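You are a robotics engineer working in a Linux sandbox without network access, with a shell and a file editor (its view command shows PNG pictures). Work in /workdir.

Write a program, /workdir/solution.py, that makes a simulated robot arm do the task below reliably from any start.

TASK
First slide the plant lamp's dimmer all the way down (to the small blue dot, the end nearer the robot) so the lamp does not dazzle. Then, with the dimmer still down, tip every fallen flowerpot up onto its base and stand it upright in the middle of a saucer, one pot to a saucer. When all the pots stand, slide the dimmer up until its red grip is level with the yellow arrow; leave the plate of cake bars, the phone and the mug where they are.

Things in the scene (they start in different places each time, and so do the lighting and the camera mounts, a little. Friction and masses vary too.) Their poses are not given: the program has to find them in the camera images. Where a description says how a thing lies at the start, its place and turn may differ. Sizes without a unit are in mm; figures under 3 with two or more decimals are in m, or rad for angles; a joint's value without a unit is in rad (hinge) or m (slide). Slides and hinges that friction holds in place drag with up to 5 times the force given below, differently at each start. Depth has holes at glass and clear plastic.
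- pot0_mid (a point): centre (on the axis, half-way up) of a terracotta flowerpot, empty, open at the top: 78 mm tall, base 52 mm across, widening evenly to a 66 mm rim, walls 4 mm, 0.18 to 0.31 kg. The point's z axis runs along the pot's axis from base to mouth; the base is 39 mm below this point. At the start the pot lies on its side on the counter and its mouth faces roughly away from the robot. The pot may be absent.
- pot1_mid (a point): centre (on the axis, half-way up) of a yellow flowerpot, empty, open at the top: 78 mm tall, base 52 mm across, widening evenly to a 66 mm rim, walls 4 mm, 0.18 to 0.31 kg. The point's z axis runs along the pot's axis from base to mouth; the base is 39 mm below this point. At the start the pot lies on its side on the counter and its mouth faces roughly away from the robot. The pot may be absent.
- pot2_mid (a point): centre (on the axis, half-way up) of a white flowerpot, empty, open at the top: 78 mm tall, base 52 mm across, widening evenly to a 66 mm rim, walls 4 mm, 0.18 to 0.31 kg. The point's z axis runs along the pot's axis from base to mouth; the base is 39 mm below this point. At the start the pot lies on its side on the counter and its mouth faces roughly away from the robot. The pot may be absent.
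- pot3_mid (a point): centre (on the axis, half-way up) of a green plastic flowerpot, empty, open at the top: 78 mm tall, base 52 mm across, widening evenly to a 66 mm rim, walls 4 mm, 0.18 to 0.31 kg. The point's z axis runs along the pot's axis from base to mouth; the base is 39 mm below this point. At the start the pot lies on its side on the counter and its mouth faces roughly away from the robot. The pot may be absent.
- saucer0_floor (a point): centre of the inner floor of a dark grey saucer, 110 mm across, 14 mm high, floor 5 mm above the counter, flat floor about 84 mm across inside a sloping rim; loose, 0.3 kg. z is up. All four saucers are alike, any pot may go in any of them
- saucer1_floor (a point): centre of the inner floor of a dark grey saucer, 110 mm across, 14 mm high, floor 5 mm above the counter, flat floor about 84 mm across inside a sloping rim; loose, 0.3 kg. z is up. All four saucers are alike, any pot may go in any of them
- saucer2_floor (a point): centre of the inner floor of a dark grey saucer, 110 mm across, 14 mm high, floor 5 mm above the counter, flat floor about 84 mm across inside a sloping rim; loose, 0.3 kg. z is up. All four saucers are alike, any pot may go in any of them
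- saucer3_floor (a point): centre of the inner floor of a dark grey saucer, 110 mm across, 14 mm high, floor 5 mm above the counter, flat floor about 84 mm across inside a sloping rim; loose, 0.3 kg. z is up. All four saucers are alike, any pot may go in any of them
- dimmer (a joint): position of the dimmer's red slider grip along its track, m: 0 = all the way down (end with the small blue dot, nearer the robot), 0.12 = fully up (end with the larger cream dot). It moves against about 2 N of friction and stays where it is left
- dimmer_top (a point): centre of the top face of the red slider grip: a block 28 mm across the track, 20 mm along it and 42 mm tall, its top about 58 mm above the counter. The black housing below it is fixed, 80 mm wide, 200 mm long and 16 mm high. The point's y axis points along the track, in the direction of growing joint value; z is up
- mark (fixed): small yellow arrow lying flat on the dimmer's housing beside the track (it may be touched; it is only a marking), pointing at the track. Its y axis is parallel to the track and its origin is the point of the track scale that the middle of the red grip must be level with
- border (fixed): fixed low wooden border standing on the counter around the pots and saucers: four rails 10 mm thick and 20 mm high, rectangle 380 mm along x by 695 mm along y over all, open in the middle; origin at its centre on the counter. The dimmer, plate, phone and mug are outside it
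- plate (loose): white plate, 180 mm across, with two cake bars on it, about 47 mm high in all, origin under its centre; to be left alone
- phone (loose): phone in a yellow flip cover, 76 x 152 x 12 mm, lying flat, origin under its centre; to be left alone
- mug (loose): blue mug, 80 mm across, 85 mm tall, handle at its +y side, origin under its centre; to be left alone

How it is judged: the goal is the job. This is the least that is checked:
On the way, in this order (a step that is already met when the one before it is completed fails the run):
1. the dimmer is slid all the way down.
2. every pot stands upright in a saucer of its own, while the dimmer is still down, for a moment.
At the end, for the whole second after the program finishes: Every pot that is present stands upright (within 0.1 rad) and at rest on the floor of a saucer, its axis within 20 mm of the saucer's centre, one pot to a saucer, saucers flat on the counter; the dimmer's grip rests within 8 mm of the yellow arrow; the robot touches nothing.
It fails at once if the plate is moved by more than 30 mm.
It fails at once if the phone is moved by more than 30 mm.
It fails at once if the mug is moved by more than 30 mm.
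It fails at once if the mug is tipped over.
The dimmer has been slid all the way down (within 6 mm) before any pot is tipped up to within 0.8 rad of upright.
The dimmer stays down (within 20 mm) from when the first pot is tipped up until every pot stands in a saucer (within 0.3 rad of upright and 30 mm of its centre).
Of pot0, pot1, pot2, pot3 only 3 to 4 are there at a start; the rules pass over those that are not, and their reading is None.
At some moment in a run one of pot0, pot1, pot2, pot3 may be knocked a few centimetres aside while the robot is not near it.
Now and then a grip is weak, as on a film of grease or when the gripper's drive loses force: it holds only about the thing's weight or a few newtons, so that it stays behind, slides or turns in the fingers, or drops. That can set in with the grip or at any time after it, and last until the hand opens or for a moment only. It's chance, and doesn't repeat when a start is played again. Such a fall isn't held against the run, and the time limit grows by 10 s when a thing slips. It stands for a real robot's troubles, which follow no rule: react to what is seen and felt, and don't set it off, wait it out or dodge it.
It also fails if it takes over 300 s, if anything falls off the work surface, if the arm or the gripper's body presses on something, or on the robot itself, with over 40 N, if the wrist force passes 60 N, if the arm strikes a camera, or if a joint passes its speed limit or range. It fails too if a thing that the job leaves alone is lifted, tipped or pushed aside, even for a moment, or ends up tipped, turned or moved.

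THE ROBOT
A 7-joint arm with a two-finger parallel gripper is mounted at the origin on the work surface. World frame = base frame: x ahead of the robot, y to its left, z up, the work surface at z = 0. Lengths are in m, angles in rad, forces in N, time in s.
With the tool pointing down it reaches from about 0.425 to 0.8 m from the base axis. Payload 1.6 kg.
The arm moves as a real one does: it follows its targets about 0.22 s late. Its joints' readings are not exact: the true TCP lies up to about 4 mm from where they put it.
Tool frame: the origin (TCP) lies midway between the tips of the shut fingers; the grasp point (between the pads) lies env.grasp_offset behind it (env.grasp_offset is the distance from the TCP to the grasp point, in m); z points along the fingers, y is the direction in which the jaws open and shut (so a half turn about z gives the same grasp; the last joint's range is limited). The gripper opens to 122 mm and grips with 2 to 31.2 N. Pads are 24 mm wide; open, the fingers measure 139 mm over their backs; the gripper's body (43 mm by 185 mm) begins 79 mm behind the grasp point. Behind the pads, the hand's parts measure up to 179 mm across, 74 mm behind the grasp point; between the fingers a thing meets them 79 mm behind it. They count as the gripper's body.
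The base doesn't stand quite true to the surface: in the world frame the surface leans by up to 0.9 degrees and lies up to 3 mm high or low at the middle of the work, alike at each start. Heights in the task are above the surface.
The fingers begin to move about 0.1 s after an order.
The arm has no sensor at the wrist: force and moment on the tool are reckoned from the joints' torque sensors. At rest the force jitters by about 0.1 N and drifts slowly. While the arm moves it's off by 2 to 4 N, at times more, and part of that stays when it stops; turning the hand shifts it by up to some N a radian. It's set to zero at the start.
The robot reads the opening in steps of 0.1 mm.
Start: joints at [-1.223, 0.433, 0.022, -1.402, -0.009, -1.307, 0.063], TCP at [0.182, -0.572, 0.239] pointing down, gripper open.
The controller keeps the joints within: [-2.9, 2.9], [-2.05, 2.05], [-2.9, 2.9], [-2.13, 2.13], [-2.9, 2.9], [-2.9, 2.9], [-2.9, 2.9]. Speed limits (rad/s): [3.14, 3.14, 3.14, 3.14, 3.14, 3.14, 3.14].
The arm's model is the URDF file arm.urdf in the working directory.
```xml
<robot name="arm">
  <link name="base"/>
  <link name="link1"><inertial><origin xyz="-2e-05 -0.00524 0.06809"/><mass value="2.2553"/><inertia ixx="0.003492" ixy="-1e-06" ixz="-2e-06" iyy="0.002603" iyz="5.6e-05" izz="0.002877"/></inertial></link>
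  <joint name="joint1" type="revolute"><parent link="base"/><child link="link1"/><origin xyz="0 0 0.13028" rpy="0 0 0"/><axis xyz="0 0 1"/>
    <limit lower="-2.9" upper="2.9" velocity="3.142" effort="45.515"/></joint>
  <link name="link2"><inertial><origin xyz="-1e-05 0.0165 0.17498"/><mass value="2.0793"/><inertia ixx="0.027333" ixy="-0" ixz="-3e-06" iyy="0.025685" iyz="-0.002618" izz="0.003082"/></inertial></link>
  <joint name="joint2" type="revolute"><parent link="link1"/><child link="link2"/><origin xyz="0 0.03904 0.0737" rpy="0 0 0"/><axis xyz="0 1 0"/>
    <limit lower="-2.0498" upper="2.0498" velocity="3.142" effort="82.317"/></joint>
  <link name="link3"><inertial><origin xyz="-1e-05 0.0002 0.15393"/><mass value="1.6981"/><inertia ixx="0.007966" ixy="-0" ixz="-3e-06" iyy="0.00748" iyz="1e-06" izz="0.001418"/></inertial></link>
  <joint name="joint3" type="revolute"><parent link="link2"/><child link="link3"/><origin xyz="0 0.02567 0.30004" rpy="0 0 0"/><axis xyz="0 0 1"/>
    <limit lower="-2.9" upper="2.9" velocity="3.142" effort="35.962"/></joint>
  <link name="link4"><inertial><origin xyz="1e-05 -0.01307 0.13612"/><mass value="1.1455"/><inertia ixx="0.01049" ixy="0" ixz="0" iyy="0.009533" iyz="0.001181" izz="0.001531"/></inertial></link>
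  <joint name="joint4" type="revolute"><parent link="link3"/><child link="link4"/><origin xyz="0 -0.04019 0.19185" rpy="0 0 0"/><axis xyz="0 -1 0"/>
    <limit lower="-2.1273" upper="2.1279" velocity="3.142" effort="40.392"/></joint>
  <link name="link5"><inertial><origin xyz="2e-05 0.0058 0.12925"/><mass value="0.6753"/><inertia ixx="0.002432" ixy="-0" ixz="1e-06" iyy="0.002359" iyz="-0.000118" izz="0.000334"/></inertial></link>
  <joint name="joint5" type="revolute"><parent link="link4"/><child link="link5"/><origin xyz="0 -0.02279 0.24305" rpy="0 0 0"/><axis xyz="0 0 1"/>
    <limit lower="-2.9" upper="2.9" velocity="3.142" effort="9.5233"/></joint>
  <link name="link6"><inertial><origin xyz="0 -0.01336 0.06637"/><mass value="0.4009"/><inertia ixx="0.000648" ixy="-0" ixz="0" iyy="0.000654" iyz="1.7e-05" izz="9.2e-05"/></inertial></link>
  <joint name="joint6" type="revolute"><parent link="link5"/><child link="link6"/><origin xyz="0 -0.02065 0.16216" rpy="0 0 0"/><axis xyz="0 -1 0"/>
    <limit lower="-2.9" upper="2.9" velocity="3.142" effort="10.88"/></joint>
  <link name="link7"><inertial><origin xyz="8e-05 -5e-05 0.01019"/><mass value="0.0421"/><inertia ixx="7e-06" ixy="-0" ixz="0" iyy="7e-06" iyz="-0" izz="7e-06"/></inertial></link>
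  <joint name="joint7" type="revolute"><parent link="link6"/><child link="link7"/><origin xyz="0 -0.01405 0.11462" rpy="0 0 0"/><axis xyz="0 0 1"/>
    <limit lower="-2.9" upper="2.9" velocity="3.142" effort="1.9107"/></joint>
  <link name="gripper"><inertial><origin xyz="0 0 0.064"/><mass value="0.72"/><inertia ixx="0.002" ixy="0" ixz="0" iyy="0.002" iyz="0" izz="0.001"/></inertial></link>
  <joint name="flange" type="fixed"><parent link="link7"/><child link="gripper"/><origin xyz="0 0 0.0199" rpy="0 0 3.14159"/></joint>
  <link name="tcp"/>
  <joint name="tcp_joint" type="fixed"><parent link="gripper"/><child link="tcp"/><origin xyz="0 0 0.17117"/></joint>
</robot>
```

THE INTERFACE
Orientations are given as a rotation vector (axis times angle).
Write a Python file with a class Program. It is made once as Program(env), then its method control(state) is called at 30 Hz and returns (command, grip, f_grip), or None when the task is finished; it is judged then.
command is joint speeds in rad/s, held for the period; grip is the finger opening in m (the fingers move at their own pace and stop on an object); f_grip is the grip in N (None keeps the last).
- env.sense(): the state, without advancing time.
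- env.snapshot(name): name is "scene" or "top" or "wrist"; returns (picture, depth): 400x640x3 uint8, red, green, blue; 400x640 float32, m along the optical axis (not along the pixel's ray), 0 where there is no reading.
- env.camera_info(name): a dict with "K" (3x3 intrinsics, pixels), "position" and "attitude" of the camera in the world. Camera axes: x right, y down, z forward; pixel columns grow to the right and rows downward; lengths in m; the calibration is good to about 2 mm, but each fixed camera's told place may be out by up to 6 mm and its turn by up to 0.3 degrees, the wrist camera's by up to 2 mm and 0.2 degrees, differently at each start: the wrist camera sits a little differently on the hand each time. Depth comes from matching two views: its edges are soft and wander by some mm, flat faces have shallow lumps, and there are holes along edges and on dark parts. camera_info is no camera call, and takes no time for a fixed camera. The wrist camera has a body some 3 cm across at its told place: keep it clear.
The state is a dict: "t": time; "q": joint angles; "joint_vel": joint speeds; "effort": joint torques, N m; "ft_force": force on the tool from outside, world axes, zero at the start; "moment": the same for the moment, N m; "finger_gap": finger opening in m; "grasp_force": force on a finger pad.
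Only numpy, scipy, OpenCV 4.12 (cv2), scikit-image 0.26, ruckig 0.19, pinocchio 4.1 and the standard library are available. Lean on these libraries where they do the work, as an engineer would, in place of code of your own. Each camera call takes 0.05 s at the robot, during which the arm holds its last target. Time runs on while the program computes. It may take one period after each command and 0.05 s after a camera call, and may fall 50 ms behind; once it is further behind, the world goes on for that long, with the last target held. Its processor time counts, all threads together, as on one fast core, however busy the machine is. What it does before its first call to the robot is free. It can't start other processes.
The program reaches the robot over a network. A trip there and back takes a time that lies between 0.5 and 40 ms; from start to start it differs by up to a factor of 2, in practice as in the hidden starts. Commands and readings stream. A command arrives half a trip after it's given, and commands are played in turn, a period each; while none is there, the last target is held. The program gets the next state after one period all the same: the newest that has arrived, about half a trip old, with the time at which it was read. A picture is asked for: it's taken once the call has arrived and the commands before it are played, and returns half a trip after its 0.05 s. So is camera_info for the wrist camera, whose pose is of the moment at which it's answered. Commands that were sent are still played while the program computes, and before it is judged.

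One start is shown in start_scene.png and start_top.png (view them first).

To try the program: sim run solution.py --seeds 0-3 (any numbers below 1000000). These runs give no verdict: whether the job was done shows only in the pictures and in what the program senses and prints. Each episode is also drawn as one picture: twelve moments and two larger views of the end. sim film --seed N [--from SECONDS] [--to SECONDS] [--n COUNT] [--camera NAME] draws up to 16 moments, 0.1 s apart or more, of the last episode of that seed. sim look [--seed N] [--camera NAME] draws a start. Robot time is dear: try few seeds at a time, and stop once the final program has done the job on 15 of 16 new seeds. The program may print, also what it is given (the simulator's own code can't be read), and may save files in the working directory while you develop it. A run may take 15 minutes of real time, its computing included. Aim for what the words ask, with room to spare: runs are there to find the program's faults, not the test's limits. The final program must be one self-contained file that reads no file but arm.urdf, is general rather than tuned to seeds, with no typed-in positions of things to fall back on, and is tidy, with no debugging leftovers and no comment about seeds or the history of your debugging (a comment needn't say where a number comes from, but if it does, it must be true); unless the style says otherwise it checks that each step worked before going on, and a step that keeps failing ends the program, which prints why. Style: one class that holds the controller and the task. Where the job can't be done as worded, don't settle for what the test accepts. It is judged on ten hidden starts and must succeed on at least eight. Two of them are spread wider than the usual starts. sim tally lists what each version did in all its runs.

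View /workdir/start_scene.png

View /workdir/start_top.png

```bash
cd /workdir; ls -la; cat arm.urdf | head -50; sim --help; sim run --help; sim look --help; sim film --help; nproc; python3 -V; which python python3
```

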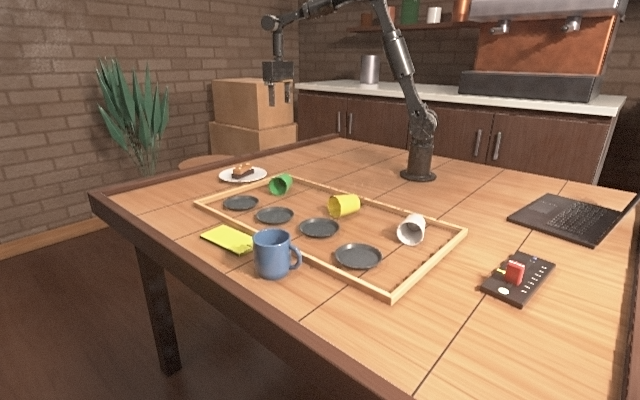

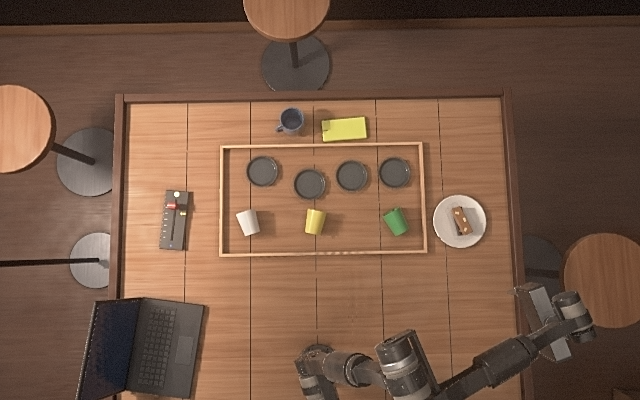

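```text
total 748
drwxr-xr-x  3 agent agent   4096 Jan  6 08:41 .
drwxr-xr-x 23 root  root    4096 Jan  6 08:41 ..
-rw-r--r--  1 agent agent   3451 Jan  1  1970 arm.urdf
drwxr-xr-x  2 agent agent   4096 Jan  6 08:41 pics
-rw-r--r--  1 agent agent 386282 Jan  1  1970 start_scene.png
-rw-r--r--  1 agent agent 358135 Jan  1  1970 start_top.png
<robot name="arm">
  <link name="base"/>
  <link name="link1"><inertial><origin xyz="-2e-05 -0.00524 0.06809"/><mass value="2.2553"/><inertia ixx="0.003492" ixy="-1e-06" ixz="-2e-06" iyy="0.002603" iyz="5.6e-05" izz="0.002877"/></inertial></link>
  <joint name="joint1" type="revolute"><parent link="base"/><child link="link1"/><origin xyz="0 0 0.13028" rpy="0 0 0"/><axis xyz="0 0 1"/>
    <limit lower="-2.9" upper="2.9" velocity="3.142" effort="45.515"/></joint>
  <link name="link2"><inertial><origin xyz="-1e-05 0.0165 0.17498"/><mass value="2.0793"/><inertia ixx="0.027333" ixy="-0" ixz="-3e-06" iyy="0.025685" iyz="-0.002618" izz="0.003082"/></inertial></link>
  <joint name="joint2" type="revolute"><parent link="link1"/><child link="link2"/><origin xyz="0 0.03904 0.0737" rpy="0 0 0"/><axis xyz="0 1 0"/>
    <limit lower="-2.0498" upper="2.0498" velocity="3.142" effort="82.317"/></joint>
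  <link name="link3"><inertial><origin xyz="-1e-05 0.0002 0.15393"/><mass value="1.6981"/><inertia ixx="0.007966" ixy="-0" ixz="-3e-06" iyy="0.00748" iyz="1e-06" izz="0.001418"/></inertial></link>
  <joint name="joint3" type="revolute"><parent link="link2"/><child link="link3"/><origin xyz="0 0.02567 0.30004" rpy="0 0 0"/><axis xyz="0 0 1"/>
    <limit lower="-2.9" upper="2.9" velocity="3.142" effort="35.962"/></joint>
  <link name="link4"><inertial><origin xyz="1e-05 -0.01307 0.13612"/><mass value="1.1455"/><inertia ixx="0.01049" ixy="0" ixz="0" iyy="0.009533" iyz="0.001181" izz="0.001531"/></inertial></link>
  <joint name="joint4" type="revolute"><parent link="link3"/><child link="link4"/><origin xyz="0 -0.04019 0.19185" rpy="0 0 0"/><axis xyz="0 -1 0"/>
    <limit lower="-2.1273" upper="2.1279" velocity="3.142" effort="40.392"/></joint>
  <link name="link5"><inertial><origin xyz="2e-05 0.0058 0.12925"/><mass value="0.6753"/><inertia ixx="0.002432" ixy="-0" ixz="1e-06" iyy="0.002359" iyz="-0.000118" izz="0.000334"/></inertial></link>
  <joint name="joint5" type="revolute"><parent link="link4"/><child link="link5"/><origin xyz="0 -0.02279 0.24305" rpy="0 0 0"/><axis xyz="0 0 1"/>
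    <limit lower="-2.9" upper="2.9" velocity="3.142" effort="9.5233"/></joint>
  <link name="link6"><inertial><origin xyz="0 -0.01336 0.06637"/><mass value="0.4009"/><inertia ixx="0.000648" ixy="-0" ixz="0" iyy="0.000654" iyz="1.7e-05" izz="9.2e-05"/></inertial></link>
  <joint name="joint6" type="revolute"><parent link="link5"/><child link="link6"/><origin xyz="0 -0.02065 0.16216" rpy="0 0 0"/><axis xyz="0 -1 0"/>
    <limit lower="-2.9" upper="2.9" velocity="3.142" effort="10.88"/></joint>
  <link name="link7"><inertial><origin xyz="8e-05 -5e-05 0.01019"/><mass value="0.0421"/><inertia ixx="7e-06" ixy="-0" ixz="0" iyy="7e-06" iyz="-0" izz="7e-06"/></inertial></link>
  <joint name="joint7" type="revolute"><parent link="link6"/><child link="link7"/><origin xyz="0 -0.01405 0.11462" rpy="0 0 0"/><axis xyz="0 0 1"/>
    <limit lower="-2.9" upper="2.9" velocity="3.142" effort="1.9107"/></joint>
  <link name="gripper"><inertial><origin xyz="0 0 0.064"/><mass value="0.72"/><inertia ixx="0.002" ixy="0" ixz="0" iyy="0.002" iyz="0" izz="0.001"/></inertial></link>
  <joint name="flange" type="fixed"><parent link="link7"/><child link="gripper"/><origin xyz="0 0 0.0199" rpy="0 0 3.14159"/></joint>
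  <link name="tcp"/>
  <joint name="tcp_joint" type="fixed"><parent link="gripper"/><child link="tcp"/><origin xyz="0 0 0.17117"/></joint>
</robot>usage: sim [-h] {run,look,film,tally} ...

positional arguments:
  {run,look,film,tally}

options:
  -h, --help            show this help message and exit
usage: sim run [-h] [--seeds SEEDS] [--film] program

positional arguments:
  program

options:
  -h, --help     show this help message and exit
  --seeds SEEDS
  --film
usage: sim look [-h] [--seed SEED] [--camera CAMERA]

options:
  -h, --help       show this help message and exit
  --seed SEED
  --camera CAMERA
usage: sim film [-h] [--seed SEED] [--from START] [--to STOP] [--n N]
                [--camera CAMERA]

options:
  -h, --help       show this help message and exit
  --seed SEED
  --from START
  --to STOP
  --n N
  --camera CAMERA
4
Python 3.13.15
/bin/python
/bin/python3
```

```bash
cd /workdir; mkdir -p dev data; cat > dev/probe.py <<'E'
import numpy as np, pickle, time
class Program:
    def __init__(s, env):
        s.env=env
        print([a for a in dir(env) if not a.startswith('_')], env.grasp_offset)
        d={}
        d['state']=env.sense(); print(d['state'])
        for n in ('scene','top','wrist'):
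            d[n]=env.snapshot(n)+(env.camera_info(n),)
            print(n,d[n][2], env.sense()['t'])
        pickle.dump(d,open('data/probe_%d.pkl'%int(time.time()*1000%1e9),'wb'))
    def control(s,st): return None
E
sim run dev/probe.py --seeds 0-3; ls data pics; sim look --seed 0 --camera wrist
```

```text
seed 0: ran (1.45 s)
  peaks (forces smoothed over 0.04 s; joint_speed as a share of its limit): {'wrist_N': 0.09, 'joint_speed': 0.0}
  printed:
    ['Unreachable', 'camera_info', 'grasp_offset', 'sense', 'snapshot'] 0.0115
    {'t': 0.0, 'q': array([-1.22375739,  0.4331915 ,  0.02584177, -1.40940793, -0.00604128,
           -1.30362613,  0.06477197]), 'joint_vel': array([-0.00447527, -0.00424825, -0.00347133, -0.00121681,  0.0017481 ,
            0.00252357,  0.00174602]), 'effort': array([-1.96311923e-01, -2.61691373e+01, -1.09388074e+00,  7.78268284e+00,
           -3.91958728e-01, -2.26822824e-02,  1.84465689e-02]), 'ft_force': array([0., 0., 0.]), 'moment': array([-0.00186486, -0.00120626, -0.00280505]), 'grasp_force': 0.0, 'finger_gap': 0.12189399999999999}
    scene {'K': array([[355.06829095,   0.        , 318.32576064],
           [  0.        , 355.06829095, 196.07068337],
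           [  0.        ,   0.        ,   1.        ]]), 'position': array([1.24819527, 0.55570316, 0.43257871]), 'attitude': array([-0.97528288, -2.05408407,  1.37854731])} 0.05
    top {'K': array([[447.3844607 ,   0.        , 320.6107153 ],
           [  0.        , 447.3844607 , 196.27054263],
           [  0.        ,   0.        ,   1.        ]]), 'position': array([ 0.36849639, -0.00973666,  1.51542724]), 'attitude': array([-2.17431339,  2.14946964, -0.13899854])} 0.1
    wrist {'K': array([[405.21904307,   0.        , 319.31360375],
           [  0.        , 405.21904307, 198.02690287],
           [  0.        ,   0.        ,   1.        ]]), 'position': array([ 0.21556397, -0.63923023,  0.38587994]), 'attitude': array([ 0.46964873, -3.03233488, -0.44985765])} 0.15
seed 1: ran (1.45 s)
  peaks (forces smoothed over 0.04 s; joint_speed as a share of its limit): {'wrist_N': 0.09, 'joint_speed': 0.0}
  printed:
    ['Unreachable', 'camera_info', 'grasp_offset', 'sense', 'snapshot'] 0.0115
    {'t': 0.0, 'q': array([-1.22373333,  0.43321355,  0.02580822, -1.40943188, -0.00603448,
           -1.3035625 ,  0.06472441]), 'joint_vel': array([-0.00402007, -0.0030922 ,  0.00246765,  0.00147613,  0.00213885,
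            0.00016072,  0.00263784]), 'effort': array([-1.93619034e-01, -2.61490997e+01, -1.08424791e+00,  7.80653543e+00,
           -3.74109438e-01, -1.49864188e-02,  1.81328331e-02]), 'ft_force': array([0., 0., 0.]), 'moment': array([ 0.00276805, -0.00633318,  0.00187374]), 'grasp_force': 0.0, 'finger_gap': 0.12189399999999999}
    scene {'K': array([[355.06829095,   0.        , 318.32576064],
           [  0.        , 355.06829095, 196.07068337],
           [  0.        ,   0.        ,   1.        ]]), 'position': array([1.23234469, 0.57645361, 0.43279712]), 'attitude': array([-0.97448387, -2.09787566,  1.40272631])} 0.05
    top {'K': array([[447.3844607 ,   0.        , 320.6107153 ],
           [  0.        , 447.3844607 , 196.27054263],
           [  0.        ,   0.        ,   1.        ]]), 'position': array([0.36793468, 0.01080693, 1.49716235]), 'attitude': array([-2.18607897,  2.1517097 , -0.16411471])} 0.1
    wrist {'K': array([[405.21904307,   0.        , 319.31360375],
           [  0.        , 405.21904307, 198.02690287],
           [  0.        ,   0.        ,   1.        ]]), 'position': array([ 0.21556459, -0.63923007,  0.38587912]), 'attitude': array([ 0.46964873, -3.03233488, -0.44985765])} 0.15
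seed 2: ran (1.45 s)
  peaks (forces smoothed over 0.04 s; joint_speed as a share of its limit): {'wrist_N': 0.09, 'joint_speed': 0.0}
  printed:
    ['Unreachable', 'camera_info', 'grasp_offset', 'sense', 'snapshot'] 0.0115
    {'t': 0.0, 'q': array([-1.22370095,  0.43321437,  0.02582369, -1.40941018, -0.00606066,
           -1.3035432 ,  0.06474045]), 'joint_vel': array([ 0.00057809, -0.0018502 ,  0.00097219, -0.0034862 ,  0.00175457,
           -0.00142761,  0.0016756 ]), 'effort': array([-1.96673410e-01, -2.61674920e+01, -1.11419577e+00,  7.78246428e+00,
           -3.86469198e-01, -2.13223552e-02, -3.22732386e-03]), 'ft_force': array([0., 0., 0.]), 'moment': array([ 0.00069712,  0.00363694, -0.00198082]), 'grasp_force': 0.0, 'finger_gap': 0.12189399999999999}
    scene {'K': array([[355.06829095,   0.        , 318.32576064],
           [  0.        , 355.06829095, 196.07068337],
           [  0.        ,   0.        ,   1.        ]]), 'position': array([1.22074073, 0.58190022, 0.426795  ]), 'attitude': array([-0.92513054, -2.06955741,  1.40412943])} 0.05
    top {'K': array([[447.3844607 ,   0.        , 320.6107153 ],
           [  0.        , 447.3844607 , 196.27054263],
           [  0.        ,   0.        ,   1.        ]]), 'position': array([ 0.3657478 , -0.01784195,  1.49860756]), 'attitude': array([-2.1529144 ,  2.14986344, -0.11083416])} 0.1
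    wrist {'K': array([[405.21904307,   0.        , 319.31360375],
           [  0.        , 405.21904307, 198.02690287],
           [  0.        ,   0.        ,   1.        ]]), 'position': array([ 0.21556205, -0.63923128,  0.38587981]), 'attitude': array([ 0.46964873, -3.03233488, -0.44985765])} 0.15
seed 3: ran (1.45 s)
  peaks (forces smoothed over 0.04 s; joint_speed as a share of its limit): {'wrist_N': 0.09, 'joint_speed': 0.0}
  printed:
    ['Unreachable', 'camera_info', 'grasp_offset', 'sense', 'snapshot'] 0.0115
    {'t': 0.0, 'q': array([-1.22372428,  0.43321004,  0.02579966, -1.40941291, -0.0060021 ,
           -1.30357517,  0.06474803]), 'joint_vel': array([-0.00104679, -0.00123584, -0.00150761, -0.00276142,  0.00024644,
           -0.00409617,  0.00126966]), 'effort': array([-1.76329967e-01, -2.61589352e+01, -1.10373433e+00,  7.76416483e+00,
           -3.86990141e-01, -9.69199701e-03,  2.23147775e-02]), 'ft_force': array([0., 0., 0.]), 'moment': array([-0.00184226, -0.00256107, -0.00391633]), 'grasp_force': 0.0, 'finger_gap': 0.12189399999999999}
    scene {'K': array([[355.06829095,   0.        , 318.32576064],
           [  0.        , 355.06829095, 196.07068337],
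           [  0.        ,   0.        ,   1.        ]]), 'position': array([1.23774486, 0.58169536, 0.42755139]), 'attitude': array([-0.93617705, -2.0574102 ,  1.43783968])} 0.05
    top {'K': array([[447.3844607 ,   0.        , 320.6107153 ],
           [  0.        , 447.3844607 , 196.27054263],
           [  0.        ,   0.        ,   1.        ]]), 'position': array([ 0.39451016, -0.02111704,  1.53166705]), 'attitude': array([-2.1939406 ,  2.16104336, -0.10169159])} 0.1
    wrist {'K': array([[405.21904307,   0.        , 319.31360375],
           [  0.        , 405.21904307, 198.02690287],
           [  0.        ,   0.        ,   1.        ]]), 'position': array([ 0.21556325, -0.63923076,  0.38587919]), 'attitude': array([ 0.46964873, -3.03233488, -0.44985765])} 0.15
4 run
data:
probe_224989286.pkl
probe_224989288.pkl
probe_224989289.pkl
probe_224989320.pkl

pics:
picture: /workdir/pics/look_1.png
```

```bash
cd /workdir; cat > dev/v1.py <<'E'
import pickle,glob,cv2,numpy as np
from scipy.spatial.transform import Rotation as R
rows=[]
for f in sorted(glob.glob('data/probe_*.pkl')):
    d=pickle.load(open(f,'rb'))
    im,dep,ci=d['top']
    K=ci['K'];Rc=R.from_rotvec(ci['attitude']).as_matrix()
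    v,u=np.mgrid[:400,:640]
    P=np.stack([(u-K[0,2])/K[0,0]*dep,(v-K[1,2])/K[1,1]*dep,dep],-1)@Rc.T+ci['position']
    z=np.clip((P[...,2]+.02)/.12*255,0,255).astype(np.uint8); c=cv2.applyColorMap(z,cv2.COLORMAP_JET); c[dep==0]=0
    a=np.hstack([im[80:290,130:520,::-1],c[80:290,130:520]])
    rows.append(cv2.resize(a,None,fx=2,fy=2,interpolation=cv2.INTER_NEAREST))
cv2.imwrite('pics/a.png',np.vstack(rows))
E
python dev/v1.py
```

View /workdir/pics/a.png

View /workdir/pics/look_1.png

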